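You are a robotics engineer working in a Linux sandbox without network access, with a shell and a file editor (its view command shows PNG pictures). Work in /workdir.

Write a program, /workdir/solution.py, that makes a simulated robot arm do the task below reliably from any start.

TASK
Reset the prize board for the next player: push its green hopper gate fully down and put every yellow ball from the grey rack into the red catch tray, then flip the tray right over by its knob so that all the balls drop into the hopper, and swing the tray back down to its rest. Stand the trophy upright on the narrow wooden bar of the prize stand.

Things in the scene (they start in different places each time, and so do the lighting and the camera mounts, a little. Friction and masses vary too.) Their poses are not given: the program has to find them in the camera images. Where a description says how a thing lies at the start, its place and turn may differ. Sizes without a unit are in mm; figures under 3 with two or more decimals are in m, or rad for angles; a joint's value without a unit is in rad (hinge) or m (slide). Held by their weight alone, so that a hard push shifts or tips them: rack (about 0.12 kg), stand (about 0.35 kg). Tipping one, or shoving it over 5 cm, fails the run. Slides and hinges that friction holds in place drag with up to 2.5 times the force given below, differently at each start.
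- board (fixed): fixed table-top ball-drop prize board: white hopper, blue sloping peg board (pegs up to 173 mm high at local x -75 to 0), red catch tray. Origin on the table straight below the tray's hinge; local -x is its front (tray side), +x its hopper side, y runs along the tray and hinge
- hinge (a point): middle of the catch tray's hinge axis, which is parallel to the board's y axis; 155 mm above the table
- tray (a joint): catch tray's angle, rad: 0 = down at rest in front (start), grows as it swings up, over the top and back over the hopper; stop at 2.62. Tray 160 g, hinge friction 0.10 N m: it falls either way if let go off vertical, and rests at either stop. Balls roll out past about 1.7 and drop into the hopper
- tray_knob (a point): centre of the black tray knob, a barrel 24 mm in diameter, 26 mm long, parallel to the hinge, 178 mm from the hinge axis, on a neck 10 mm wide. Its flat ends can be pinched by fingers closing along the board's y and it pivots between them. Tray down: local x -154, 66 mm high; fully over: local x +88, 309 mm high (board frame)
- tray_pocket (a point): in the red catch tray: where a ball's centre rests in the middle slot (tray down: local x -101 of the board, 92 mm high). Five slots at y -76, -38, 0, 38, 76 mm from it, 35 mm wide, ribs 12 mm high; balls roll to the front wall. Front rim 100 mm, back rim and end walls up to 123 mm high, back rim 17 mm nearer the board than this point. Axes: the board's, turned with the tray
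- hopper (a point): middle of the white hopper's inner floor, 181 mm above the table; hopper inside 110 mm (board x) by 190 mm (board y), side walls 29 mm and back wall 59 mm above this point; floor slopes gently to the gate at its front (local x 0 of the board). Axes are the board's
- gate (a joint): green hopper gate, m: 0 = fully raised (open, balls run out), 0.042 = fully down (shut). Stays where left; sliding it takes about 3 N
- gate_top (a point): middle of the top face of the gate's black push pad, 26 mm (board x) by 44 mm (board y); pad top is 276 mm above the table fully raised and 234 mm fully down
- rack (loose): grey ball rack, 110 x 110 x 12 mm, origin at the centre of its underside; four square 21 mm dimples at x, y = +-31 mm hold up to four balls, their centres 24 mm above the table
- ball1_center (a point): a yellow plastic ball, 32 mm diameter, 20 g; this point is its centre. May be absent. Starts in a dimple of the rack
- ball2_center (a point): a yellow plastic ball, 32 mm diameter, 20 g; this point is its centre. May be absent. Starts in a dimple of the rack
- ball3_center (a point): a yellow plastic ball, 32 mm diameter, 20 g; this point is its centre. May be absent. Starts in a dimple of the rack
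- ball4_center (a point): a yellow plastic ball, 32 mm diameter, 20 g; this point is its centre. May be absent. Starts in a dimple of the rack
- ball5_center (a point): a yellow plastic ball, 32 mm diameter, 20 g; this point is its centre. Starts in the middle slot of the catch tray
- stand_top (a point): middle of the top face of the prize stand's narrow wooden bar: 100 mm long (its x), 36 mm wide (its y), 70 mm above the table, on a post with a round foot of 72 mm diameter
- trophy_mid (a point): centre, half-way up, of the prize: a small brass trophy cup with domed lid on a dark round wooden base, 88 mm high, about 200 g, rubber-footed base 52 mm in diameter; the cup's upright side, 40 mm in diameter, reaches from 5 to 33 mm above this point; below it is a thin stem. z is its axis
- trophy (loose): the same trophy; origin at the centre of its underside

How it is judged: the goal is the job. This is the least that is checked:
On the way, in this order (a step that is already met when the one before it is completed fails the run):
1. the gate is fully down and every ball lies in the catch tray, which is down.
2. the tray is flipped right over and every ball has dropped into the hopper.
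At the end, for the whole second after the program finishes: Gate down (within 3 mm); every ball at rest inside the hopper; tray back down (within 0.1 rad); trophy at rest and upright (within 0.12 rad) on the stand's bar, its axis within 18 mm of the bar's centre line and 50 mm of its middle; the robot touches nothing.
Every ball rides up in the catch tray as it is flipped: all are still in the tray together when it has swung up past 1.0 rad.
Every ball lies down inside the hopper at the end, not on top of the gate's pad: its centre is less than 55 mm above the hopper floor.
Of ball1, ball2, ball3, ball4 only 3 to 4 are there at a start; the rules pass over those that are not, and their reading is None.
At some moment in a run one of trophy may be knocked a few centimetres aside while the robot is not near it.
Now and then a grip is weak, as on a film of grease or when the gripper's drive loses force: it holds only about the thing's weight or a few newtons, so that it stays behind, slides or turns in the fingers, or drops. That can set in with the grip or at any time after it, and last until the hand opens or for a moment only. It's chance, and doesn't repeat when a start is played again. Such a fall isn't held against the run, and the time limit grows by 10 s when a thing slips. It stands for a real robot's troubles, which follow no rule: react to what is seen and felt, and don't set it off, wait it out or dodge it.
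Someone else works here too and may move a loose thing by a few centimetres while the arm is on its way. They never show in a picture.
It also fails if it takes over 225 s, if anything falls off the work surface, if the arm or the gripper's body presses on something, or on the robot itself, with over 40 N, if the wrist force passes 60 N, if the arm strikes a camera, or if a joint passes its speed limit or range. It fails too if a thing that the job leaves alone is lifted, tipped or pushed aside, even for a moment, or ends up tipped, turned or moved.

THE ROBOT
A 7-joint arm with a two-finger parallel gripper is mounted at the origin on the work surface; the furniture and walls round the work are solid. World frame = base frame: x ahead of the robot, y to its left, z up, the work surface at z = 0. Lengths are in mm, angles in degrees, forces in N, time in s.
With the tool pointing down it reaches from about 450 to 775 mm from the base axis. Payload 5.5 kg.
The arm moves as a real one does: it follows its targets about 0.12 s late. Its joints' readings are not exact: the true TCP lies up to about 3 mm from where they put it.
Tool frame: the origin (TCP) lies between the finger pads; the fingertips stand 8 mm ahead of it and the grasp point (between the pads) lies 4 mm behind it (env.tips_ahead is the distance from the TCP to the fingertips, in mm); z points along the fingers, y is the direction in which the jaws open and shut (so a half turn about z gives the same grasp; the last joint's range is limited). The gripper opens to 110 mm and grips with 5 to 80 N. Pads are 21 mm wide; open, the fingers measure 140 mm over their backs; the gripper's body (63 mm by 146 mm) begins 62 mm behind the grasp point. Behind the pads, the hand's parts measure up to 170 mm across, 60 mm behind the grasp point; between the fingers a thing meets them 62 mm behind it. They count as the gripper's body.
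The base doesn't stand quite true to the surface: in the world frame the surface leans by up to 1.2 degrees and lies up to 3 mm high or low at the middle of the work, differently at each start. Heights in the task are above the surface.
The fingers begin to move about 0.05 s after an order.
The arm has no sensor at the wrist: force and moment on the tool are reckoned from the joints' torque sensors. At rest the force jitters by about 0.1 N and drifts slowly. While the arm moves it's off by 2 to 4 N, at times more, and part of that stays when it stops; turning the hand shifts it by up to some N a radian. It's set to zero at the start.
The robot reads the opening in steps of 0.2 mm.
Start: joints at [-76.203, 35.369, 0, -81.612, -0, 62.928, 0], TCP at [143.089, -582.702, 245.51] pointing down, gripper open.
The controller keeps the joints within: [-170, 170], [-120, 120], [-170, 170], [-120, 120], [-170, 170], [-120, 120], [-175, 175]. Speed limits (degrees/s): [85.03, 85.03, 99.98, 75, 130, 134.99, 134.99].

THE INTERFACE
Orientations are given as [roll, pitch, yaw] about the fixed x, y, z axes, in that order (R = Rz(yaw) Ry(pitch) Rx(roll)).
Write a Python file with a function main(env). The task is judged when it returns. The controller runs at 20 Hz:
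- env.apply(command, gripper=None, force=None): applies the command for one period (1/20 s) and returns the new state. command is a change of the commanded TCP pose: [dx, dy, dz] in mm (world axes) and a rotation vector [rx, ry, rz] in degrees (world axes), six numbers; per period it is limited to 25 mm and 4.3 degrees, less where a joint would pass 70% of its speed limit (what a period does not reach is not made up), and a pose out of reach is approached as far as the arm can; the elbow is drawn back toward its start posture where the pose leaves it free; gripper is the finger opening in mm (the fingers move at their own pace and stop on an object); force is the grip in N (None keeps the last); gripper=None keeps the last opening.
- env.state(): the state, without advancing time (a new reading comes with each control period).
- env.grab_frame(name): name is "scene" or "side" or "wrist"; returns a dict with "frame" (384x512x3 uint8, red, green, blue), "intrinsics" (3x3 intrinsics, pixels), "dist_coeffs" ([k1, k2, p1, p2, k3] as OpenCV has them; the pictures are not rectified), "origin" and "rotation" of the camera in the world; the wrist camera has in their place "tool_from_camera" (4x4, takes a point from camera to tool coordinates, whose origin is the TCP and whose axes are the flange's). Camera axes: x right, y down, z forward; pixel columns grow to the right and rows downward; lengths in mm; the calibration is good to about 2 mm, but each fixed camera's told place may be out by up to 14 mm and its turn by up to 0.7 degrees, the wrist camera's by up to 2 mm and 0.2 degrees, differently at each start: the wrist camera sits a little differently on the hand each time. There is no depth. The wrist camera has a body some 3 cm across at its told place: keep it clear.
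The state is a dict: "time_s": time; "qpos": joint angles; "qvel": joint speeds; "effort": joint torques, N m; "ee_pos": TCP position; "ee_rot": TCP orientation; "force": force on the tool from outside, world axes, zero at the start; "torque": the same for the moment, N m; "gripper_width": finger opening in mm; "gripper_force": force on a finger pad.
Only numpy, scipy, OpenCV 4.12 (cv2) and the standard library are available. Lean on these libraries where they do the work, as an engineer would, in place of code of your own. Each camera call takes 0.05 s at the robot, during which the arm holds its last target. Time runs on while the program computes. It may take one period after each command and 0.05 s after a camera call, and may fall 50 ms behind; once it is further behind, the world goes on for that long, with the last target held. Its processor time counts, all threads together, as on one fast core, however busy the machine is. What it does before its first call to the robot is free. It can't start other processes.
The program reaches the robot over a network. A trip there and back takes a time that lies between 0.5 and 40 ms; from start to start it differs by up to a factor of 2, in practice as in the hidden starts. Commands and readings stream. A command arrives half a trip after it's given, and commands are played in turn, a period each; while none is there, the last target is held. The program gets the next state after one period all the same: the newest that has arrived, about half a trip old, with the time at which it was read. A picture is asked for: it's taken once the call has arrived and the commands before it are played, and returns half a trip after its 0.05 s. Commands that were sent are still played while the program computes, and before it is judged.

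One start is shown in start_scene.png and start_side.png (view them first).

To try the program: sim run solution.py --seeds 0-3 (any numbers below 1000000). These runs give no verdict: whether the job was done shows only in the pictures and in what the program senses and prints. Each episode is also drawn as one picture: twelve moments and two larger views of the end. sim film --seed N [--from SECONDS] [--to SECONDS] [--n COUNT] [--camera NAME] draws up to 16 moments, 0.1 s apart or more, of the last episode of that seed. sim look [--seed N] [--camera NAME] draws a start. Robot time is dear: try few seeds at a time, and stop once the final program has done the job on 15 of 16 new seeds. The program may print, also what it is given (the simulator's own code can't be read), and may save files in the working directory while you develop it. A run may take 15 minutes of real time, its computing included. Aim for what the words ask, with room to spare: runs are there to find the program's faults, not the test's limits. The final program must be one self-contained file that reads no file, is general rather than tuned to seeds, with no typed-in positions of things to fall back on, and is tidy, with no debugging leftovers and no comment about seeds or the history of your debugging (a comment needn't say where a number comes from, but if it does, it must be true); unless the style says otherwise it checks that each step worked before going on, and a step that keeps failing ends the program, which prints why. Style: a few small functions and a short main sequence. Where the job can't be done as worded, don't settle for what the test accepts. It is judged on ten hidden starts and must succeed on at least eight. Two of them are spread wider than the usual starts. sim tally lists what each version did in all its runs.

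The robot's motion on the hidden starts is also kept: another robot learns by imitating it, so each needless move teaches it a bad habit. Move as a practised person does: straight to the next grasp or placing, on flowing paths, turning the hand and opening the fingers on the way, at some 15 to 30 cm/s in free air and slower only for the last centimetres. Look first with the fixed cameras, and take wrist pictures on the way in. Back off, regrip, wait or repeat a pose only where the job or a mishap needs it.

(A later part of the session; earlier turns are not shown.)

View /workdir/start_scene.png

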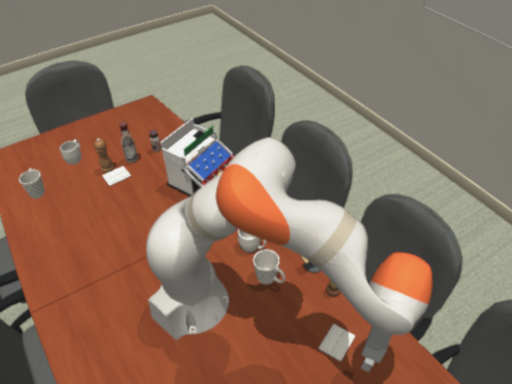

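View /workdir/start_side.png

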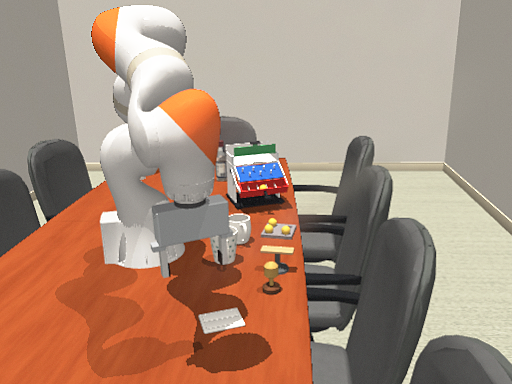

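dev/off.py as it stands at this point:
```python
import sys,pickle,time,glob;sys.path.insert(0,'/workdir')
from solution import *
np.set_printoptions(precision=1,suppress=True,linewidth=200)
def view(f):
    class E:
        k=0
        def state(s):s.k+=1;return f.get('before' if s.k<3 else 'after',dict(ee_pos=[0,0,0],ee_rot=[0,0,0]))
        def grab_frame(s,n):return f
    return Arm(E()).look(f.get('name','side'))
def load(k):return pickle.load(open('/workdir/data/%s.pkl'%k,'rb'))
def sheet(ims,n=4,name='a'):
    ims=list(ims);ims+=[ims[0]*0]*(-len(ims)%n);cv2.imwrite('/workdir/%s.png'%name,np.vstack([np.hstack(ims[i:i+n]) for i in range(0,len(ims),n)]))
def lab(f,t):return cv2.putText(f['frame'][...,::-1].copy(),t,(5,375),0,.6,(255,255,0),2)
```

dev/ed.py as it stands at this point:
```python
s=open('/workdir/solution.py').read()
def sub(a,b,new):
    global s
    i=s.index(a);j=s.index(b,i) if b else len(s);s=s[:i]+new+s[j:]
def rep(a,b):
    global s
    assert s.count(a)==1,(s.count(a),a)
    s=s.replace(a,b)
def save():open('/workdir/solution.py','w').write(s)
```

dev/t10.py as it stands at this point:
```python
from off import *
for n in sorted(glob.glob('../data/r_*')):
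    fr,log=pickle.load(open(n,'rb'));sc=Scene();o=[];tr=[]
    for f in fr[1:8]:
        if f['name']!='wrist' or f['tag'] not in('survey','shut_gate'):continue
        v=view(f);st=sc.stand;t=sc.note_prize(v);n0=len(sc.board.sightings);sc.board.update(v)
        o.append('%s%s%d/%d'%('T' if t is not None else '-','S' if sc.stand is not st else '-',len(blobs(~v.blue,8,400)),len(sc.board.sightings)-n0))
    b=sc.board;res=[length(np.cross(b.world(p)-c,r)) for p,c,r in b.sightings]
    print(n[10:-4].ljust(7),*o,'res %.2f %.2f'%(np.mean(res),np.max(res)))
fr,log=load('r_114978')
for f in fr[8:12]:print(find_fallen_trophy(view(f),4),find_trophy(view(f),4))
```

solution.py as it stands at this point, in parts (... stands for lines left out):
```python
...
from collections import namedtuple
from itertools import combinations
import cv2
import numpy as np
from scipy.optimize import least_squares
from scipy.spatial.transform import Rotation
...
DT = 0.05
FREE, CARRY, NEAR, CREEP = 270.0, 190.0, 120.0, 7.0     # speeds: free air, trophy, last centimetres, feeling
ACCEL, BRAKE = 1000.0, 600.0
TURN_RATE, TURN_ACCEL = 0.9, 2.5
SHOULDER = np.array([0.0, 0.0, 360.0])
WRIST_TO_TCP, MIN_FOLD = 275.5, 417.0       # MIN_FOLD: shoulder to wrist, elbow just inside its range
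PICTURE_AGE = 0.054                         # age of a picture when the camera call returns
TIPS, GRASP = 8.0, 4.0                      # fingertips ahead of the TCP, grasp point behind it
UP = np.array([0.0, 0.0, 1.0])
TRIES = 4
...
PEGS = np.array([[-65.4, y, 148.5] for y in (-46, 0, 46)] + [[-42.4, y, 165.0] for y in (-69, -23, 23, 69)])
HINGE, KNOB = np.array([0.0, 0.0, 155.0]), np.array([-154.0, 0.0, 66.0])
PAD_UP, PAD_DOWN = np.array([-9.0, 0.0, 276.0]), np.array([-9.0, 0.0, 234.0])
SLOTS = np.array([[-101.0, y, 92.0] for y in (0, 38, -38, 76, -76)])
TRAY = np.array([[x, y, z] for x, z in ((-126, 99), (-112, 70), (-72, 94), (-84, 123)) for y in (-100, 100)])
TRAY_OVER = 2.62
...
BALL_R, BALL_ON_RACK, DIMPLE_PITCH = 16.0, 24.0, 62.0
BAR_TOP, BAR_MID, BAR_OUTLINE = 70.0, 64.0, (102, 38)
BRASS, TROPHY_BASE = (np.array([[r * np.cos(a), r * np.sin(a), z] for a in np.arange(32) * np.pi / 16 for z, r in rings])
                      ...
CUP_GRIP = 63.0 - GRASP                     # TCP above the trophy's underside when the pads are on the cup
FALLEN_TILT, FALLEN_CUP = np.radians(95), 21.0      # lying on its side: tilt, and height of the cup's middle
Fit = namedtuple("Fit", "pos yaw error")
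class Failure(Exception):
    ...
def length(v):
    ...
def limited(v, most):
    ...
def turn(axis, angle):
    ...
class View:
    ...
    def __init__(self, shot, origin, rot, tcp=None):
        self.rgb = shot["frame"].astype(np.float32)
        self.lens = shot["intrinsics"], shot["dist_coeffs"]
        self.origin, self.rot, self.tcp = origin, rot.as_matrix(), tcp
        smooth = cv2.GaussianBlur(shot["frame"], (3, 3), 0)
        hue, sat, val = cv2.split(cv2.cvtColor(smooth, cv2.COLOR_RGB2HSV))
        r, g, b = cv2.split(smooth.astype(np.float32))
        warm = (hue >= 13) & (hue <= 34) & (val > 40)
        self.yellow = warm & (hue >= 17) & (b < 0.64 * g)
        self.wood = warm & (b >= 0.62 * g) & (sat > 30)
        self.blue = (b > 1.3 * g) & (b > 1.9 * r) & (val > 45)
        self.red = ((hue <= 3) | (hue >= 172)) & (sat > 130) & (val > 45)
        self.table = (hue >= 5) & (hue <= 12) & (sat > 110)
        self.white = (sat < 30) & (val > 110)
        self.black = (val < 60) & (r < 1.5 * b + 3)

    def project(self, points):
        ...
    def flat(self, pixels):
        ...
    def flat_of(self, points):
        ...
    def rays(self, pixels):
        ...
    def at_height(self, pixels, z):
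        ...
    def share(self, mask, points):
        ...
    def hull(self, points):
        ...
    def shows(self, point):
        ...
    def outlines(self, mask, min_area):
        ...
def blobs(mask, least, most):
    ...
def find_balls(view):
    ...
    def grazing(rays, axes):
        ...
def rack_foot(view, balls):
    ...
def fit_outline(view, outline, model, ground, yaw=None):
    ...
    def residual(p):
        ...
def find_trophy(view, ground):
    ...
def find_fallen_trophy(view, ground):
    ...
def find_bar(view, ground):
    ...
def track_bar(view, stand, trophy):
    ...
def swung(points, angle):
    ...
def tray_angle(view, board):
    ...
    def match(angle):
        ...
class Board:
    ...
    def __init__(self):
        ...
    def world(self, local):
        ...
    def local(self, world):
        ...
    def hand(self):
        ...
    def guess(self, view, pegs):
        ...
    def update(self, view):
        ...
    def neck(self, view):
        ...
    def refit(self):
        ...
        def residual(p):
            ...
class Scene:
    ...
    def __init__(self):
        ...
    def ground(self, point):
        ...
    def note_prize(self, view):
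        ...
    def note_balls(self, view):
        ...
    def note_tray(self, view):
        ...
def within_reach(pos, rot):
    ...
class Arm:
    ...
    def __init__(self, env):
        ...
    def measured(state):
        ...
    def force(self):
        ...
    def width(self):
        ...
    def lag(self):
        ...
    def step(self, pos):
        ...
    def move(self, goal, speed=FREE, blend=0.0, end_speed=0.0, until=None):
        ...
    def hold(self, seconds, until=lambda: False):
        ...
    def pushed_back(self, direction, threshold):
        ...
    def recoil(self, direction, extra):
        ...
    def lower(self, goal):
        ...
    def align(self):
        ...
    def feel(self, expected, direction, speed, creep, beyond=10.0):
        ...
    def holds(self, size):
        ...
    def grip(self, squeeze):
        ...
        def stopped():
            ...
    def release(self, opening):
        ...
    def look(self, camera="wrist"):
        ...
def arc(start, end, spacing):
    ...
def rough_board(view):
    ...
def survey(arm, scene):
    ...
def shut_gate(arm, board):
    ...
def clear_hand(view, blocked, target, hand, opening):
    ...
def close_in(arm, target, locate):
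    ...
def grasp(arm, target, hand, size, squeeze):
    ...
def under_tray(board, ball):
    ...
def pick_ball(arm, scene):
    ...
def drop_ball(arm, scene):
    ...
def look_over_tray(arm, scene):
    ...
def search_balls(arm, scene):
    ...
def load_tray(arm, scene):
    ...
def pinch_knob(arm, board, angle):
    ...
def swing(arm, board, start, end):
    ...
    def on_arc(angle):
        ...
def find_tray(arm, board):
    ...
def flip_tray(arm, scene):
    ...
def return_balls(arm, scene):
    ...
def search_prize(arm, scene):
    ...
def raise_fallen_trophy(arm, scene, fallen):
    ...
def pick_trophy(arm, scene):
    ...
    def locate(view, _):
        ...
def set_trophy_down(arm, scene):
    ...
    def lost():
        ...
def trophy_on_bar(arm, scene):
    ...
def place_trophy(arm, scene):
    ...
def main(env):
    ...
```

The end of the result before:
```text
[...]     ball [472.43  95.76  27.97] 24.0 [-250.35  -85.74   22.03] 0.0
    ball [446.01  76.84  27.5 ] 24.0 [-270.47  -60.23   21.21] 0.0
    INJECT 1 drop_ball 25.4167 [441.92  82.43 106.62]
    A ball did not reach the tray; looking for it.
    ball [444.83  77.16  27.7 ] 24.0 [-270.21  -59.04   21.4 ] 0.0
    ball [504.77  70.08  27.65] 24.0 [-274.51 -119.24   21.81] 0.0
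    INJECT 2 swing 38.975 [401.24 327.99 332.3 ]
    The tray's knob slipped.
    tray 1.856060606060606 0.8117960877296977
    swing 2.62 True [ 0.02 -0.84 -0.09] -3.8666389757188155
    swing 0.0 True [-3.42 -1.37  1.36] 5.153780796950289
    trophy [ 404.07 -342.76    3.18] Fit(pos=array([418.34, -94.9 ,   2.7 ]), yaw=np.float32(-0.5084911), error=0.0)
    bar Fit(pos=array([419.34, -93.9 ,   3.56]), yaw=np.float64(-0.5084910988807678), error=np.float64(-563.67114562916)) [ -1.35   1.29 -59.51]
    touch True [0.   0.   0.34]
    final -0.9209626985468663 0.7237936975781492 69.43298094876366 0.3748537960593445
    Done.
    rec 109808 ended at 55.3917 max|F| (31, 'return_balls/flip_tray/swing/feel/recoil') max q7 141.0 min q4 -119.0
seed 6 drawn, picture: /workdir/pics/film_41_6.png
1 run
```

```bash
cd /workdir/dev; python3 - <<'E'
from off import *
ims=[lab(f,'') for f in load('r_109808')[0][-3:-1]]
for k in ('125064','126690','129555','130069','136122','131467'):
    fr,log=load('r_'+k);sc=Scene()
    for f in fr[1:]:
        v=view(f);sc.board.update(v)
        if sc.board.pos is not None:break
    p=v.project(sc.board.world(KNOB))[0];x,y=p.astype(int)
    print(k,p,f['frame'][y-3:y+4:3,x].tolist(),blobs(cv2.morphologyEx(v.black.astype(np.uint8),cv2.MORPH_OPEN,sc.board.neck(v)),80,3000).tolist())
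    a=f['frame'][y-24:y+24,x-32:x+32,::-1].copy();a[v.black[y-24:y+24,x-32:x+32],1]=160;ims.append(cv2.resize(a,(512,384)))
sheet(ims)
E
```

View /workdir/a.png

```text
125064 [269.5 133.7] [[48, 51, 54], [71, 70, 76], [62, 63, 70]] [[143.12860082304528, 262.8991769547325], [354.406711409396, 262.344966442953], [231.81219512195122, 6.109756097560975], [109.0, 152.0]]
126690 [238.  166.3] [[67, 45, 46], [70, 55, 54], [68, 46, 47]] [[142.58501783590964, 266.30558858501786]]
129555 [239.1 190.4] [[57, 41, 40], [61, 45, 41], [51, 35, 34]] [[139.1476510067114, 267.2136465324385], [217.72163120567376, 6.709219858156028], [124.46043165467626, 202.97841726618705], [354.0, 284.0]]
130069 [260.6 184.7] [[47, 25, 27], [48, 31, 29], [48, 32, 31]] [[137.27242888402625, 265.8140043763676], [349.8323863636364, 273.7926136363636]]
136122 [262.9 173.6] [[55, 33, 32], [50, 30, 28], [46, 22, 22]] [[140.3428899082569, 267.74311926605503]]
131467 [241.5 204.5] [[35, 33, 41], [55, 54, 57], [53, 50, 53]] [[139.9141914191419, 266.5742574257426], [352.76981132075474, 267.17735849056606], [151.0686813186813, 92.93131868131869], [230.74622356495468, 5.453172205438066]]
```

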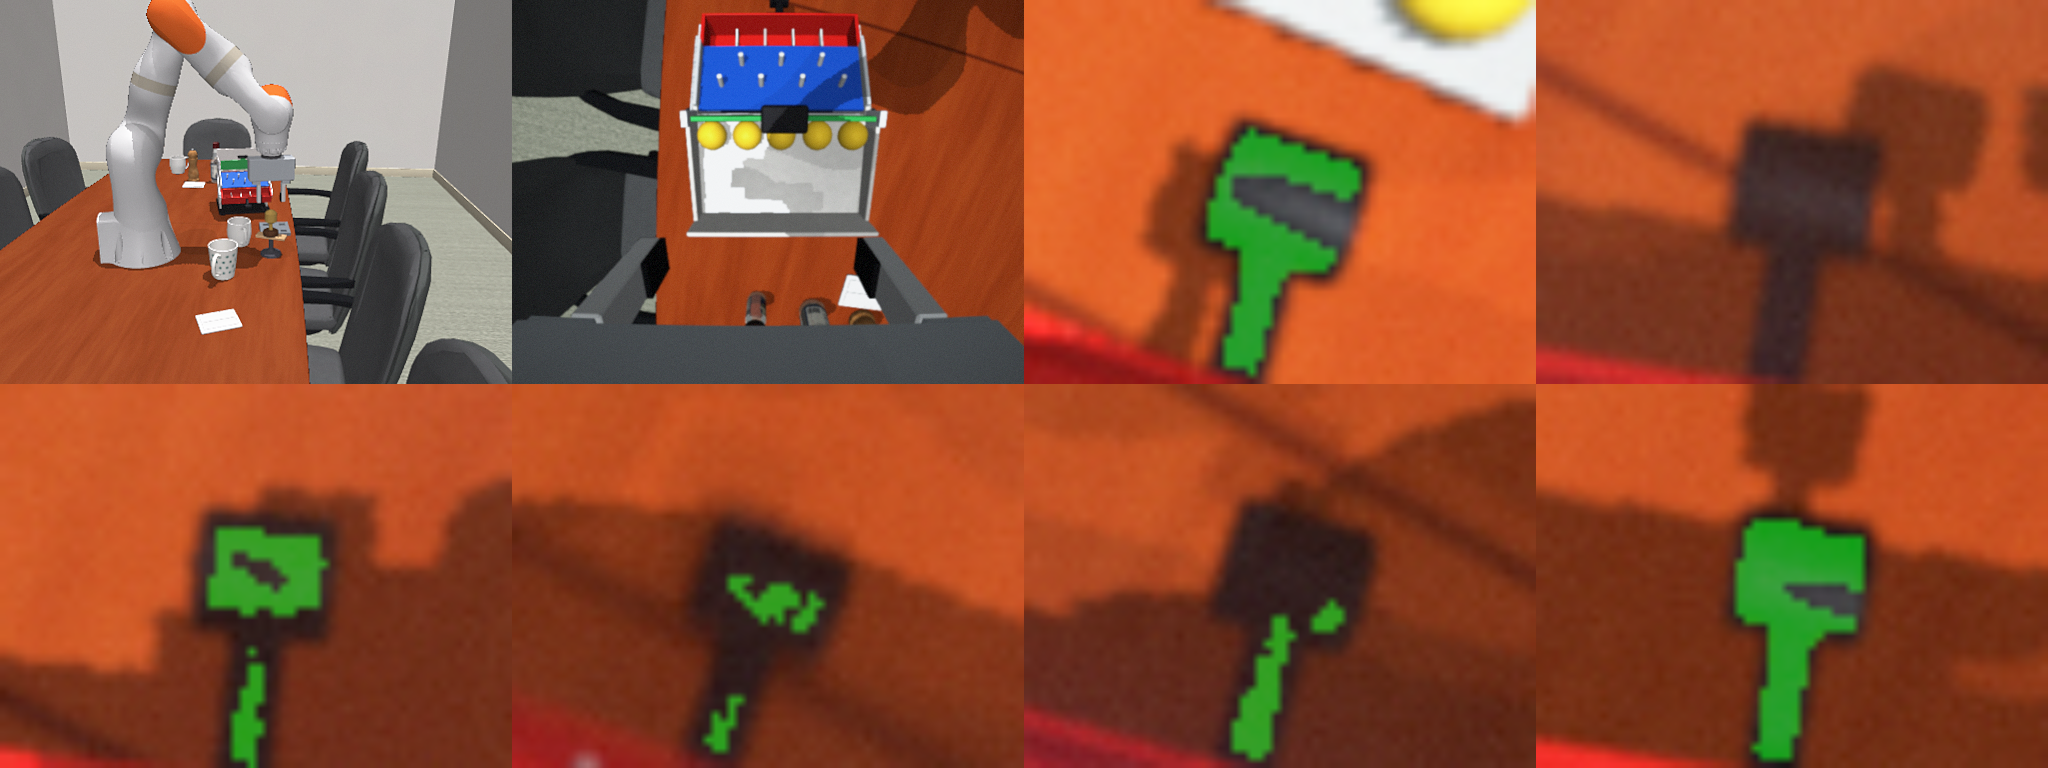

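```bash
cd /workdir/dev; python3 - <<'E'
from ed import *
rep("self.black = (val < 60) & (r < 1.5 * b + 3)","self.black = (val < 95) & (r < 2 * b + 5)")
save()
E
python3 t10.py; cat ../solution.py
```

```text
100685  T-0/0 TS0/0 TS0/0 --0/0 --6/0 --7/8 --7/8 res 0.40 0.77
102472  -S0/0 TS0/0 T-0/0 --7/8 --7/8 res 0.94 1.83
103369  TS0/0 TS0/0 -S0/0 --0/0 --7/8 --7/8 res 0.78 1.59
109808  T-0/0 T-0/0 -S0/0 -S0/0 --7/8 --7/8 res 0.42 0.74
111569  --0/0 TS0/0 TS0/0 --7/8 --7/8 res 0.85 1.62
114978  T-0/0 TS0/0 -S0/0 --7/8 res 0.20 0.45
123229  T-0/0 T-0/0 TS0/0 -S0/0 --0/0 --7/8 --7/8 res 0.44 0.75
123336  T-0/0 TS0/0 TS0/0 --0/0 --7/8 --7/8 res 0.40 0.72
125064  T-0/0 TS0/0 T-0/0 --7/8 --7/8 res 0.93 1.51
126088  T-0/0 TS0/0 TS0/0 --7/8 --7/8 res 0.71 1.75
126690  T-0/0 TS0/0 -S0/0 --7/8 --7/8 res 0.69 1.46
129555  -S0/0 TS0/0 TS0/0 --7/8 --7/8 res 0.68 1.10
130069  --0/0 TS0/0 TS0/0 --7/8 --7/8 res 0.57 1.15
131467  TS0/0 TS0/0 --0/0 --7/8 --7/8 res 0.95 1.51
135244  -S0/0 TS0/0 TS0/0 T-0/0 --7/8 --7/8 res 0.69 1.39
136122  TS0/0 TS0/0 T-0/0 --7/8 --7/8 res 0.67 1.47
86736   -S0/0 TS0/0 T-6/0 T-7/8 --7/8 res 0.46 0.93
91501   T-0/0 TS0/0 TS0/0 --0/0 --7/8 --7/8 res 0.70 1.66
94305   -S0/0 -S0/0 TS0/0 T-0/0 --7/8 --7/8 res 0.33 0.60
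Fit(pos=array([ 300.7, -413.8,    7.1]), yaw=np.float64(4.557044647808289), error=np.float64(0.7593690270611325)) None
Fit(pos=array([ 301. , -413.8,    5.5]), yaw=np.float64(4.562940865881334), error=np.float64(0.7419111253190934)) None
Fit(pos=array([ 301.3, -413.7,    4.7]), yaw=np.float64(4.568155148093515), error=np.float64(0.9187841656777399)) None
Fit(pos=array([ 300.9, -414.5,    6.1]), yaw=np.float64(4.563950436228764), error=np.float64(0.5297620511311023)) None
"""Reset the prize board and stand the trophy on its bar. Units: mm, s, N, rad."""
from collections import namedtuple
from itertools import combinations

import cv2
import numpy as np
from scipy.optimize import least_squares
from scipy.spatial.transform import Rotation

# Robot
DT = 0.05
FREE, CARRY, NEAR, CREEP = 270.0, 190.0, 120.0, 7.0     # speeds: free air, trophy, last centimetres, feeling
ACCEL, BRAKE = 1000.0, 600.0
TURN_RATE, TURN_ACCEL = 0.9, 2.5
SHOULDER = np.array([0.0, 0.0, 360.0])
WRIST_TO_TCP, MIN_FOLD = 275.5, 417.0       # MIN_FOLD: shoulder to wrist, elbow just inside its range
PICTURE_AGE = 0.054                         # age of a picture when the camera call returns
TIPS, GRASP = 8.0, 4.0                      # fingertips ahead of the TCP, grasp point behind it
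UP = np.array([0.0, 0.0, 1.0])
TRIES = 4

# Prize board, in its own frame
PEGS = np.array([[-65.4, y, 148.5] for y in (-46, 0, 46)] + [[-42.4, y, 165.0] for y in (-69, -23, 23, 69)])
HINGE, KNOB = np.array([0.0, 0.0, 155.0]), np.array([-154.0, 0.0, 66.0])
PAD_UP, PAD_DOWN = np.array([-9.0, 0.0, 276.0]), np.array([-9.0, 0.0, 234.0])
SLOTS = np.array([[-101.0, y, 92.0] for y in (0, 38, -38, 76, -76)])
TRAY = np.array([[x, y, z] for x, z in ((-126, 99), (-112, 70), (-72, 94), (-84, 123)) for y in (-100, 100)])
TRAY_OVER = 2.62

# Loose things; the trophy's shapes are rings of (height, radius)
BALL_R, BALL_ON_RACK, DIMPLE_PITCH = 16.0, 24.0, 62.0
BAR_TOP, BAR_MID, BAR_OUTLINE = 70.0, 64.0, (102, 38)
BRASS, TROPHY_BASE = (np.array([[r * np.cos(a), r * np.sin(a), z] for a in np.arange(32) * np.pi / 16 for z, r in rings])
                      for rings in ([(19, 5), (49, 20), (77, 20), (83, 15), (88, 3)], [(0, 30), (90, 26)]))
CUP_GRIP = 63.0 - GRASP                     # TCP above the trophy's underside when the pads are on the cup
FALLEN_TILT, FALLEN_CUP = np.radians(95), 21.0      # lying on its side: tilt, and height of the cup's middle

Fit = namedtuple("Fit", "pos yaw error")


class Failure(Exception):
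    """A step that could not be done."""


def length(v):
    return np.linalg.norm(v, axis=-1)


def limited(v, most):
    return v * min(1.0, most / max(length(v), 1e-9))


def turn(axis, angle):
    return Rotation.from_euler(axis, angle)


# ---------------------------------------------------------------- pictures

class View:
    """A picture with its camera's pose, and the colour masks of the things in the scene."""

    def __init__(self, shot, origin, rot, tcp=None):
        self.rgb = shot["frame"].astype(np.float32)
        self.lens = shot["intrinsics"], shot["dist_coeffs"]
        self.origin, self.rot, self.tcp = origin, rot.as_matrix(), tcp
        smooth = cv2.GaussianBlur(shot["frame"], (3, 3), 0)
        hue, sat, val = cv2.split(cv2.cvtColor(smooth, cv2.COLOR_RGB2HSV))
        r, g, b = cv2.split(smooth.astype(np.float32))
        warm = (hue >= 13) & (hue <= 34) & (val > 40)
        self.yellow = warm & (hue >= 17) & (b < 0.64 * g)
        self.wood = warm & (b >= 0.62 * g) & (sat > 30)
        self.blue = (b > 1.3 * g) & (b > 1.9 * r) & (val > 45)
        self.red = ((hue <= 3) | (hue >= 172)) & (sat > 130) & (val > 45)
        self.table = (hue >= 5) & (hue <= 12) & (sat > 110)
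        self.white = (sat < 30) & (val > 110)
        self.black = (val < 95) & (r < 2 * b + 5)

    def project(self, points):
        local = (np.atleast_2d(points) - self.origin) @ self.rot
        return cv2.projectPoints(local, np.zeros(3), np.zeros(3), *self.lens)[0][:, 0]

    def flat(self, pixels):
        """Undistorted image coordinates at unit depth."""
        return cv2.undistortPoints(np.asarray(pixels, float).reshape(-1, 1, 2), *self.lens)[:, 0]

    def flat_of(self, points):
        local = (points - self.origin) @ self.rot
        return local[:, :2] / local[:, 2:]

    def rays(self, pixels):
        rays = np.insert(self.flat(pixels), 2, 1.0, axis=1) @ self.rot.T
        return rays / length(rays)[:, None]

    def at_height(self, pixels, z):
        rays = self.rays(pixels)
        return self.origin + rays * (z - self.origin[2]) / rays[:, 2:]

    def share(self, mask, points):
        """Share of the points that fall on the mask."""
        pixels = self.project(points).astype(np.float32)[None]
        return cv2.remap(mask.astype(np.uint8), pixels, None, cv2.INTER_NEAREST).mean()

    def hull(self, points):
        """Mask of the points' silhouette."""
        corners = cv2.convexHull(self.project(points).round().astype(np.int32))
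        return cv2.fillConvexPoly(np.zeros(self.red.shape, np.uint8), corners, 1) > 0

    def shows(self, point):
        """Whether a point lies well inside the part of a wrist picture that the hand leaves free."""
        (column, row), fingertips = self.project([point, self.tcp - TIPS * UP])
        return 35 < column < self.red.shape[1] - 35 and 35 < row < fingertips[1] - 30

    def outlines(self, mask, min_area):
        """Outlines of the mask's blobs, each point moved onto the colour edge."""
        mask = cv2.morphologyEx(mask.astype(np.uint8), cv2.MORPH_OPEN, np.ones((3, 3)))
        steps = np.arange(-3, 3.1, 0.5)
        for contour in cv2.findContours(mask, cv2.RETR_EXTERNAL, cv2.CHAIN_APPROX_NONE)[0]:
            if not min_area < cv2.contourArea(contour) < 20000:
                continue
            points = contour[:, 0].astype(float)
            along = np.roll(points, -3, axis=0) - np.roll(points, 3, axis=0)
            normal = along[:, ::-1] * [-1, 1] / (length(along)[:, None] + 1e-6)
            grid = (points[:, None] + normal[:, None] * steps[:, None]).astype(np.float32)
            colour = cv2.remap(self.rgb, grid, None, cv2.INTER_LINEAR, borderMode=cv2.BORDER_REPLICATE)
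            colour -= colour[:, -2:-1].copy()
            inner = colour[:, 2]
            inside = np.clip(np.einsum("nsc,nc->ns", colour, inner) / (length(inner)[:, None] ** 2 + 1), 0, 1)
            yield points + normal * (steps[2] + 0.1 + 0.5 * inside[:, 2:].sum(axis=1))[:, None]


def blobs(mask, least, most):
    """Centroids of the mask's blobs within a range of areas, largest first."""
    _, _, stats, centres = cv2.connectedComponentsWithStats(mask.astype(np.uint8), connectivity=4)
    areas = stats[:, cv2.CC_STAT_AREA]
    return centres[[i for i in np.argsort(-areas) if i and least <= areas[i] <= most]]


def find_balls(view):
    """Ball centres, from cones of rays that graze the yellow blobs; balls may touch or be partly hidden."""
    focal, balls = view.lens[0][0, 0], []

    def grazing(rays, axes):
        """Which rays lie within a pixel of each cone (given as axis / cosine of its half angle)."""
        size = length(axes)
        return focal * np.abs(np.arccos(np.clip(rays @ axes.T / size, -1, 1)) - np.arccos(np.minimum(1 / size, 1))) < 1

    for outline in view.outlines(view.yellow, 120):
        rays = view.rays(outline)
        while len(rays) > 42:
            triples = (np.arange(0, len(rays), 4)[:, None] + [0, 14, 28]) % len(rays)
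            near = grazing(rays, np.linalg.pinv(rays[triples]).sum(axis=2))
            near = near[:, near.sum(axis=0).argmax()]
            for _ in range(3):
                axis = np.linalg.lstsq(rays[near], np.ones(near.sum()), rcond=None)[0]
                near = grazing(rays, axis)
            half = np.arccos(min(1 / length(axis), 1))
            if near.sum() < max(np.pi * focal * half, 42):
                break
            balls.append(view.origin + axis / length(axis) * BALL_R / np.sin(half))
            rays = rays[~near]
    return balls


def rack_foot(view, balls):
    """The table under the rack, from the spacing of its balls, which gives depth better than their size."""
    feet = []
    for a, b in combinations(balls, 2):
        flat_a, flat_b = view.at_height(view.project([a, b]), (a[2] + b[2]) / 2)
        for pitch in (DIMPLE_PITCH, DIMPLE_PITCH * np.sqrt(2)):
            middle = view.origin + ((flat_a + flat_b) / 2 - view.origin) * pitch / length(flat_a - flat_b)
            if abs(middle[2] - flat_a[2]) < 7 and view.origin[2] - middle[2] < 300:
                feet.append(middle - BALL_ON_RACK * UP)
    return np.median(feet, axis=0) if feet else None


def fit_outline(view, outline, model, ground, yaw=None):
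    """Place a convex model (its yaw too, if a guess is given) so that its silhouette fills an outline."""
    angles = np.arange(36) * np.pi / 18
    directions = np.array([np.cos(angles), np.sin(angles)])
    extent = (view.flat(outline) @ directions).max(axis=0)
    centre = view.at_height(outline.mean(axis=0), ground + model[:, 2].mean())[0]
    scale = length(centre - view.origin)

    def residual(p):
        points = p[:3] + (model if yaw is None else turn("z", p[3]).apply(model))
        return scale * ((view.flat_of(points) @ directions).max(axis=0) - extent)

    guess = [*centre[:2], ground] + ([] if yaw is None else [yaw])
    result = least_squares(residual, guess, method="lm", xtol=1e-4, ftol=1e-3, max_nfev=40)
    return Fit(result.x[:3], 0.0 if yaw is None else result.x[3], np.sqrt(np.mean(result.fun ** 2)))


def find_trophy(view, ground):
    """The trophy standing upright, on the table or above it; None if not seen."""
    fits = [fit_outline(view, outline, BRASS, ground) for outline in view.outlines(view.yellow, 400)]
    fits = [fit for fit in fits if fit.error < 1.3 and fit.pos[2] > ground - 18]
    return min(fits, key=lambda fit: fit.error, default=None)


def find_fallen_trophy(view, ground):
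    """The lying trophy: the table under its cup, and the heading from base to cup; None if not seen."""
    model = turn("y", FALLEN_TILT).apply(BRASS - (CUP_GRIP + GRASP) * UP) + FALLEN_CUP * UP
    fits = [fit_outline(view, outline, model, ground, yaw)
            for outline in view.outlines(view.yellow, 400) for yaw in np.arange(4) * np.pi / 2]
    fits = [fit for fit in fits if fit.error < 2.0 and abs(fit.pos[2] - ground) < 25]
    return min(fits, key=lambda fit: fit.error, default=None)


def find_bar(view, ground):
    """The stand, from a whole view of its bar; None if not seen."""
    for outline in view.outlines(view.wood, 500):
        points = view.at_height(outline, ground + BAR_MID)[:, :2].astype(np.float32)
        corners = cv2.boxPoints(cv2.minAreaRect(points))
        short, long = sorted(np.diff(corners[:3], axis=0), key=length)
        whole = np.all((outline > 3) & (outline < np.array(view.red.shape[::-1]) * [0.99, 0.8]))
        if whole and 92 < length(long) < 114 and 32 < length(short) < 52:
            return Fit(np.append(corners.mean(axis=0), ground), np.arctan2(long[1], long[0]), 0.0)
    return None


def track_bar(view, stand, trophy):
    """The stand near its last place, from what the hand and the trophy leave in sight of its bar."""
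    labels = (view.wood.astype(np.float32) - view.table) * ~view.hull(trophy + TROPHY_BASE)
    corner = stand.pos + [-120, -120, BAR_MID] - view.origin
    plan_to_camera = view.rot.T @ np.column_stack([[1, 0, 0], [0, 1, 0], corner])
    maps = cv2.initUndistortRectifyMap(*view.lens, np.linalg.inv(plan_to_camera), np.eye(3), (241, 241), cv2.CV_32FC1)
    plan = cv2.remap(labels, *maps, cv2.INTER_LINEAR)       # seen from straight above, 1 mm per cell
    shifts = np.dstack(np.meshgrid(*[np.arange(-65, 66)] * 2)).reshape(-1, 2)
    fits = []
    for twist in np.arange(-20, 21, 4):
        box = cv2.boxPoints(((55, 55), BAR_OUTLINE, np.degrees(stand.yaw) + twist))
        shape = cv2.fillConvexPoly(np.zeros((111, 111), np.float32), box.round().astype(np.int32), 1.0)
        cost = 2 * (length(shifts) + abs(twist)) - cv2.matchTemplate(plan, shape, cv2.TM_CCORR).ravel()
        fits.append(Fit(stand.pos + [*shifts[cost.argmin()], 0], stand.yaw + np.radians(twist), cost.min()))
    fit = min(fits, key=lambda fit: fit.error)
    return fit if fit.error < -150 else None


def swung(points, angle):
    """Points of the tray, in the board's frame, when it has swung up by an angle."""
    return HINGE + turn("y", angle).apply(points - HINGE)


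def tray_angle(view, board):
    """The angle at which the tray and its knob best explain a picture; None if none does."""
    red = view.red | view.yellow
    ring = np.array([[8 * np.cos(a), y, 8 * np.sin(a)] for a in np.arange(8) * np.pi / 4 for y in (-9, 0, 9)])

    def match(angle):
        shape = view.hull(board.world(swung(TRAY, angle)))
        overlap = np.count_nonzero(shape & red) / max(np.count_nonzero(shape | view.red), 1)
        return overlap * (1 + view.share(view.black, board.world(swung(KNOB + ring, angle)))) / 2

    angle = max(np.linspace(0, TRAY_OVER, 34), key=match)
    angle = max(np.clip(angle + np.linspace(-0.06, 0.06, 9), 0, TRAY_OVER), key=match)
    print("tray", angle, match(angle))
    return angle if match(angle) > 0.5 else None


class Board:
    """The board's pose, fitted to its pegs and knob in all wrist pictures so far."""

    def __init__(self):
        self.pos = self.rot = None
        self.sightings = []

    def world(self, local):
        return self.pos + self.rot.apply(local)

    def local(self, world):
        return self.rot.inv().apply(world - self.pos)

    def hand(self):
        """Fingers down, closing along the hinge, the camera on the board's front side."""
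        return self.rot * turn("x", np.pi)

    def guess(self, view, pegs):
        points = view.at_height(pegs, PEGS[:, 2].mean())
        middle = points.mean(axis=0)
        spread, axes = np.linalg.svd(points[:, :2] - middle[:2])[1:]
< truncated lines 304-569 >
...["gripper_force"] > 0.5)
        expected = shut + UP * max(0, arm.state["ee_pos"][2] + 1.5 - top[2])
        print("first touch", arm.state["ee_pos"][2] + 1.5 - top[2])
        down = arm.feel(expected, -UP, 70, CREEP) and firm() and arm.pos[2] < expected[2] + 6
        print("gate", down, arm.pos - shut)
        if down:
            board.pos[2] += arm.pos[2] - shut[2]        # touch gives the board's height better than sight
        arm.move(shut + 45 * UP, blend=25)
        if down:
            return
    raise Failure("the gate does not go fully down")


def clear_hand(view, blocked, target, hand, opening):
    """The least turn of the hand for which the open fingers come down on nothing."""
    fingers = np.array([[x, side * (opening / 2 + y), 0] for x in (-12, 0, 12) for y in (0, 9, 18) for side in (-1, 1)])
    table = cv2.convexHull(cv2.findNonZero(cv2.erode(view.table.astype(np.uint8), np.ones((5, 5)))))
    blocked = blocked & (cv2.fillConvexPoly(np.zeros(blocked.shape, np.uint8), table, 1) > 0)
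    hands = [turn("z", np.radians(angle)) * hand for angle in (0, 25, -25, 50, 75, 100, 125)]
    return min(hands, key=lambda rot: max(view.share(blocked, target + rot.apply(fingers)), 0.08))


def close_in(arm, target, locate):
    """Come down over a thing, looking on the way. Returns its final place and picture, or None twice."""
    arm.move(target + 85 * UP, blend=55)
    for looks in range(2 * TRIES):
        view = arm.look()
        seen = locate(view, target)
        if seen is not None:
            if looks and length((seen - target)[:2]) < 6 and length((seen - arm.pos)[:2]) < 15:
                return seen, view
            target = seen
        elif looks:
            break
        arm.move(target + 50 * UP, blend=4 if looks else 14, end_speed=0 if looks else NEAR)
    return None, None


def grasp(arm, target, hand, size, squeeze):
    """Lower the open fingers round a thing and close them; False, with the fingers open, on a miss."""
    opening, arm.aim = arm.opening, hand
    arm.align()
    arm.lower(target)
    for _ in range(2):
        arm.grip(squeeze)
        found = arm.holds(size)
        if found and arm.state["gripper_force"] > squeeze / 2:
            return True
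        arm.release(opening)
        if not found:
            break
    return False


def under_tray(board, ball):
    x, y, _ = board.local(ball)
    return x > -162 and abs(y) < 185


def pick_ball(arm, scene):
    """Lift the ball nearest the tray; False if no ball is in the fingers then."""
    board = scene.board
    scene.balls.sort(key=lambda ball: board.local(ball)[0])
    arm.opening, arm.aim = 50.0, board.hand()
    ball, view = close_in(arm, scene.balls.pop(), lambda view, last: min(
        scene.note_balls(view), key=lambda ball: length(ball - last), default=None))
    if ball is None:
        return False
    if under_tray(board, ball):
        raise Failure("a ball has rolled under the board's tray, out of the hand's reach")
    scene.balls = [other for other in scene.balls if other is not ball]
    seat = ball + np.array([[20 * np.cos(a), 20 * np.sin(a), -12] for a in np.arange(16) * np.pi / 8])
    on_rack = view.share(view.table, seat) < 0.3
    print("ball", ball, round(ball[2] - scene.ground(ball), 1), board.local(ball), view.share(view.table, seat))
    ball = view.at_height(view.project(ball), scene.ground(ball) + (BALL_ON_RACK if on_rack else BALL_R))[0]
    hand = clear_hand(view, view.yellow if on_rack else ~view.table, ball, board.hand(), arm.opening)
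    held = grasp(arm, ball + 3.5 * UP, hand, 2 * BALL_R, 15)
    arm.move(ball + 90 * UP, blend=35)
    arm.aim = board.hand()
    return held and arm.holds(2 * BALL_R)


def drop_ball(arm, scene):
    """Let the ball go just above a free slot, the fingertips clear of the other balls and the end walls."""
    board, (x, y, _) = scene.board, SLOTS[scene.filled.index(False)]
    above = board.world([x - 2.5, y, 165])
    if arm.move(above, blend=20, until=lambda: not arm.holds(2 * BALL_R)):
        return False
    arm.align()
    arm.lower(board.world([x - 2.5, y, TIPS + (123 if abs(y) > 50 else 112)]))
    arm.release(42.0)
    arm.move(above, blend=12)
    scene.note_tray(arm.look())
    return True


def look_over_tray(arm, scene):
    """Rise until the tray and the table in front of it are in view, and count the balls again."""
    arm.opening, arm.aim = 100.0, scene.board.hand()
    arm.move(np.append(arm.pos[:2], max(arm.pos[2], 170)), blend=30)
    arm.move(scene.board.world([-160, 0, 270]))
    view = arm.look()
    scene.note_tray(view)
    scene.note_balls(view)


def search_balls(arm, scene):
    """Find strayed balls in the fixed cameras' pictures, and confirm them from above."""
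    for camera in ("side", "scene"):
        view = arm.look(camera)
        known = view.hull(scene.board.world(TRAY * [1, 1.1, 1]))
        for pixel in blobs(view.yellow & ~known, 20, 250):
            spot = view.at_height(pixel, BALL_R)[0]
            cup = scene.trophy is not None and length(view.project(scene.trophy + 65 * UP) - pixel) < 12
            if 330 < length(spot[:2]) < 760 and not cup:
                for waypoint in arc(arm.pos, spot * [1, 1, 0] + 320 * UP + 60 * arm.rot.apply([1, 0, 0]), 220):
                    arm.move(waypoint, blend=40)
                if scene.note_balls(arm.look()):
                    return


def load_tray(arm, scene):
    """Put every ball that lies about into the tray."""
    for _ in range(len(SLOTS) + 2 * TRIES):
        if not scene.balls and sum(scene.filled) < scene.to_tip:
            search_balls(arm, scene)
            if not scene.balls:
                print("A dropped ball is nowhere on the table; going on with the others.")
                scene.to_tip = sum(scene.filled)
                look_over_tray(arm, scene)
        if not scene.balls or all(scene.filled):
            return
        before = sum(scene.filled)
        if not (pick_ball(arm, scene) and drop_ball(arm, scene) and sum(scene.filled) > before):
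            print("A ball did not reach the tray; looking for it.")
            look_over_tray(arm, scene)
    raise Failure("the balls cannot all be put into the tray")


def pinch_knob(arm, board, angle):
    """Pinch the knob by its flat ends, from above; False on a miss."""
    arm.opening, arm.aim = 50.0, board.hand()
    knob = board.world(swung(KNOB, angle))
    arm.move(knob + 70 * UP, blend=15)
    arm.move(knob + 30 * UP, blend=5, end_speed=NEAR)
    return grasp(arm, knob - GRASP * UP, board.hand(), 26, 14)


def swing(arm, board, start, end):
    """Lead the knob round the hinge, yielding to sideways and radial forces, until the stop is felt."""
    def on_arc(angle):
        return board.world(swung(KNOB, angle)) - GRASP * UP

    sign, angle, rate = (1 if end > 0 else -1), start, 0.0
    give, sideways = arm.pos - on_arc(start), board.rot.apply([0, 1, 0])
    near_end = end - 0.07 * sign
    while sign * (near_end - angle) > 1e-3:
        left = abs(near_end - angle)
        rate = min(rate + 2.5 * DT, 1.2, np.sqrt(0.3 ** 2 + 3 * left), left / DT)
        angle += sign * rate * DT
        radial = board.rot.apply(swung(KNOB, angle) - HINGE) / length(KNOB - HINGE)
        for axis in (sideways, radial):
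            push = (arm.force - arm.free_force) @ axis
            give = give + 0.012 * axis * (push - np.clip(push, -4, 4))
        arm.step(on_arc(angle) + give)
        if not arm.holds(26):
            return False
    tangent = (on_arc(end + 0.01 * sign) - on_arc(end - 0.01 * sign))
    felt = arm.feel(on_arc(end) + give, tangent / length(tangent), 50, 3 * CREEP, beyond=20)
    print("swing", end, felt, board.rot.inv().apply(give), (arm.pos - on_arc(end) - give) @ tangent / length(tangent))
    return felt and arm.holds(26)


def find_tray(arm, board):
    """Let go of the knob, rise clear and see where the tray has come to rest."""
    arm.release(100.0)
    x, _, z = board.local(arm.pos)
    for lookout in ([x - 15, 0, z + 70], [x - 15, 0, 400], [10, 0, 400], [10, 0, 440]):
        arm.move(board.world(lookout))
        angle = tray_angle(arm.look(), board)
        if angle is not None:
            return angle if angle > 0.1 else 0.0
    raise Failure("the tray cannot be made out after its knob slipped")


def flip_tray(arm, scene):
    """Flip the tray over and bring it back; stops early if it falls back down before it has tipped."""
    board, angle, tipped = scene.board, 0.0, False
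    for _ in range(TRIES):
        if pinch_knob(arm, board, angle):
            if not tipped and swing(arm, board, angle, TRAY_OVER):
                tipped, angle = True, TRAY_OVER
                arm.hold(0.2)
            if tipped and swing(arm, board, angle, 0.0):
                arm.release(100.0)
                arm.move(board.world(KNOB + 130 * UP), blend=30)
                return True
        print("The tray's knob slipped.")
        angle = find_tray(arm, board)
        if angle == 0:
            look_over_tray(arm, scene)
            return tipped
    raise Failure("the tray's knob cannot be held")


def return_balls(arm, scene):
    """Load and flip the tray until no ball is left in it or beside it."""
    for _ in range(TRIES):
        load_tray(arm, scene)
        if flip_tray(arm, scene):
            view = arm.look()
            scene.note_tray(view)
            scene.to_tip = 0
            scene.note_balls(view)
            if not scene.to_tip:
                return
    raise Failure("the balls do not all drop into the hopper")


def search_prize(arm, scene):
    """Look from higher up, here and then along the table. Returns the trophy if it lies on its side."""
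    arm.opening, here = 62.0, np.append(arm.pos[:2], 260)
    for turn_by in (0, 0.3, -0.3, -0.6):
        for waypoint in arc(arm.pos, turn("z", turn_by).apply(here), 220):
            arm.move(waypoint)
        view = arm.look()
        upright = scene.note_prize(view) is not None
        fallen = None if upright else find_fallen_trophy(view, scene.ground(view.origin))
        if scene.stand and (upright or fallen):
            return fallen
    raise Failure("the trophy or its stand is not to be seen on the table")


def raise_fallen_trophy(arm, scene, fallen):
    """Lift the lying trophy by its cup so lightly that it swings upright, and set it on the table."""
    arm.move(fallen.pos + 150 * UP)
    for _ in range(2 * TRIES):      # it may still be rolling
        last, fallen = fallen, find_fallen_trophy(arm.look(), scene.ground(fallen.pos))
        if not fallen:
            return
        if length((fallen.pos - last.pos)[:2]) < 5:
            break
        arm.move(fallen.pos + 150 * UP)
        arm.hold(0.3)
    print("fallen", fallen)
    foot = np.append(fallen.pos[:2], scene.ground(fallen.pos))
    across = (fallen.yaw - scene.board.rot.as_euler("xyz")[2] + 1.0) % np.pi - 1.0
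    if grasp(arm, foot + FALLEN_CUP * UP, turn("z", across) * scene.board.hand(), 39, 6):
        arm.move(foot + (CUP_GRIP + 25) * UP, NEAR / 2)
        arm.hold(0.4)
        print("touch", arm.feel(foot + (CUP_GRIP + 5) * UP, -UP, NEAR / 2, 2 * CREEP), arm.pos - foot)
        arm.release(62.0)
        arm.hold(0.4)
    arm.move(foot + 130 * UP, blend=20)
    arm.aim = scene.board.hand()


def pick_trophy(arm, scene):
    """Grip the trophy's cup from above and lift it; False if it is not in the fingers then."""
    arm.opening, arm.aim = 62.0, scene.board.hand()
    for waypoint in arc(arm.pos, scene.trophy + 170 * UP, 220)[:-1]:
        arm.move(waypoint, blend=60)

    def locate(view, _):
        foot = scene.note_prize(view)
        return None if foot is None else foot + CUP_GRIP * UP

    cup, view = close_in(arm, scene.trophy + CUP_GRIP * UP, locate)
    if cup is None:
        return False
    print("trophy", scene.trophy, scene.stand)
    blocked = view.white | (view.wood & ~view.hull(scene.trophy + TROPHY_BASE))
    held = grasp(arm, cup, clear_hand(view, blocked, cup, arm.aim, arm.opening), 39, 17)
    arm.move(cup + 45 * UP, CARRY, blend=20)
    return held and arm.holds(39)


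def set_trophy_down(arm, scene):
    """Carry the trophy over the bar, lower it until it touches, let go and rise; False if lost on the way."""
    stand = scene.stand._replace(pos=np.append(scene.stand.pos[:2], scene.ground(scene.stand.pos)))
    hover, shift = (BAR_TOP + CUP_GRIP + 35) * UP, np.zeros(3)

    def lost():
        return not arm.holds(39)

    if arm.move(stand.pos + hover + limited((arm.pos - stand.pos) * [1, 1, 0], 125), CARRY, 20, CARRY, lost):
        return False
    for _ in range(2 * TRIES):
        if arm.move(stand.pos + shift + hover, CARRY, blend=8, until=lost):
            return False
        view = arm.look()
        held = find_trophy(view, view.tcp[2] - CUP_GRIP)
        hang = max(CUP_GRIP, view.tcp[2] - held.pos[2] - 2) if held else CUP_GRIP
        last, stand = stand, track_bar(view, stand, view.tcp - hang * UP) or stand
        print("bar", stand, held and held.pos - view.tcp)
        if stand is last:
            shift = shift + 30 * arm.rot.apply([1, 0, 0])
        elif length((stand.pos - last.pos - shift)[:2]) < 10:
            break
        else:
            shift = np.zeros(3)
    else:
        raise Failure("the stand's bar cannot be made out under the trophy")
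    scene.stand, rest = stand, stand.pos + (BAR_TOP + hang) * UP
    arm.move(rest + 24 * UP, NEAR, blend=4, end_speed=NEAR)
    touched = arm.feel(rest, -UP, NEAR, CREEP)
    print("touch", touched, arm.pos - rest)
    arm.release(62.0)
    arm.move(rest + 65 * UP)
    return True


def trophy_on_bar(arm, scene):
    view = arm.look()
    trophy = find_trophy(view, scene.stand.pos[2] + BAR_TOP)
    if not trophy:
        return False
    stand = track_bar(view, scene.stand, trophy.pos) or scene.stand
    along, across, height = turn("z", -stand.yaw).apply(trophy.pos - stand.pos)
    print("final", along, across, height, trophy.error)
    return abs(along) < 30 and abs(across) < 12 and abs(height - BAR_TOP) < 12


def place_trophy(arm, scene):
    fallen = search_prize(arm, scene) if scene.trophy is None or scene.stand is None else None
    for _ in range(2 * TRIES):
        if fallen:
            raise_fallen_trophy(arm, scene, fallen)
        elif pick_trophy(arm, scene) and set_trophy_down(arm, scene) and trophy_on_bar(arm, scene):
            return
        print("The trophy is not on the bar yet; looking for it.")
        fallen = search_prize(arm, scene)
    raise Failure("the trophy cannot be stood on the bar")


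def main(env):
    arm, scene = Arm(env), Scene()
    try:
        survey(arm, scene)
        print(scene.stand, scene.trophy, len(scene.balls), scene.board.pos, scene.board.rot.as_euler("xyz", degrees=True))
        shut_gate(arm, scene.board)
        return_balls(arm, scene)
        place_trophy(arm, scene)
        print("Done.")
    except Failure as failure:
        print("Stopped:", failure)
```

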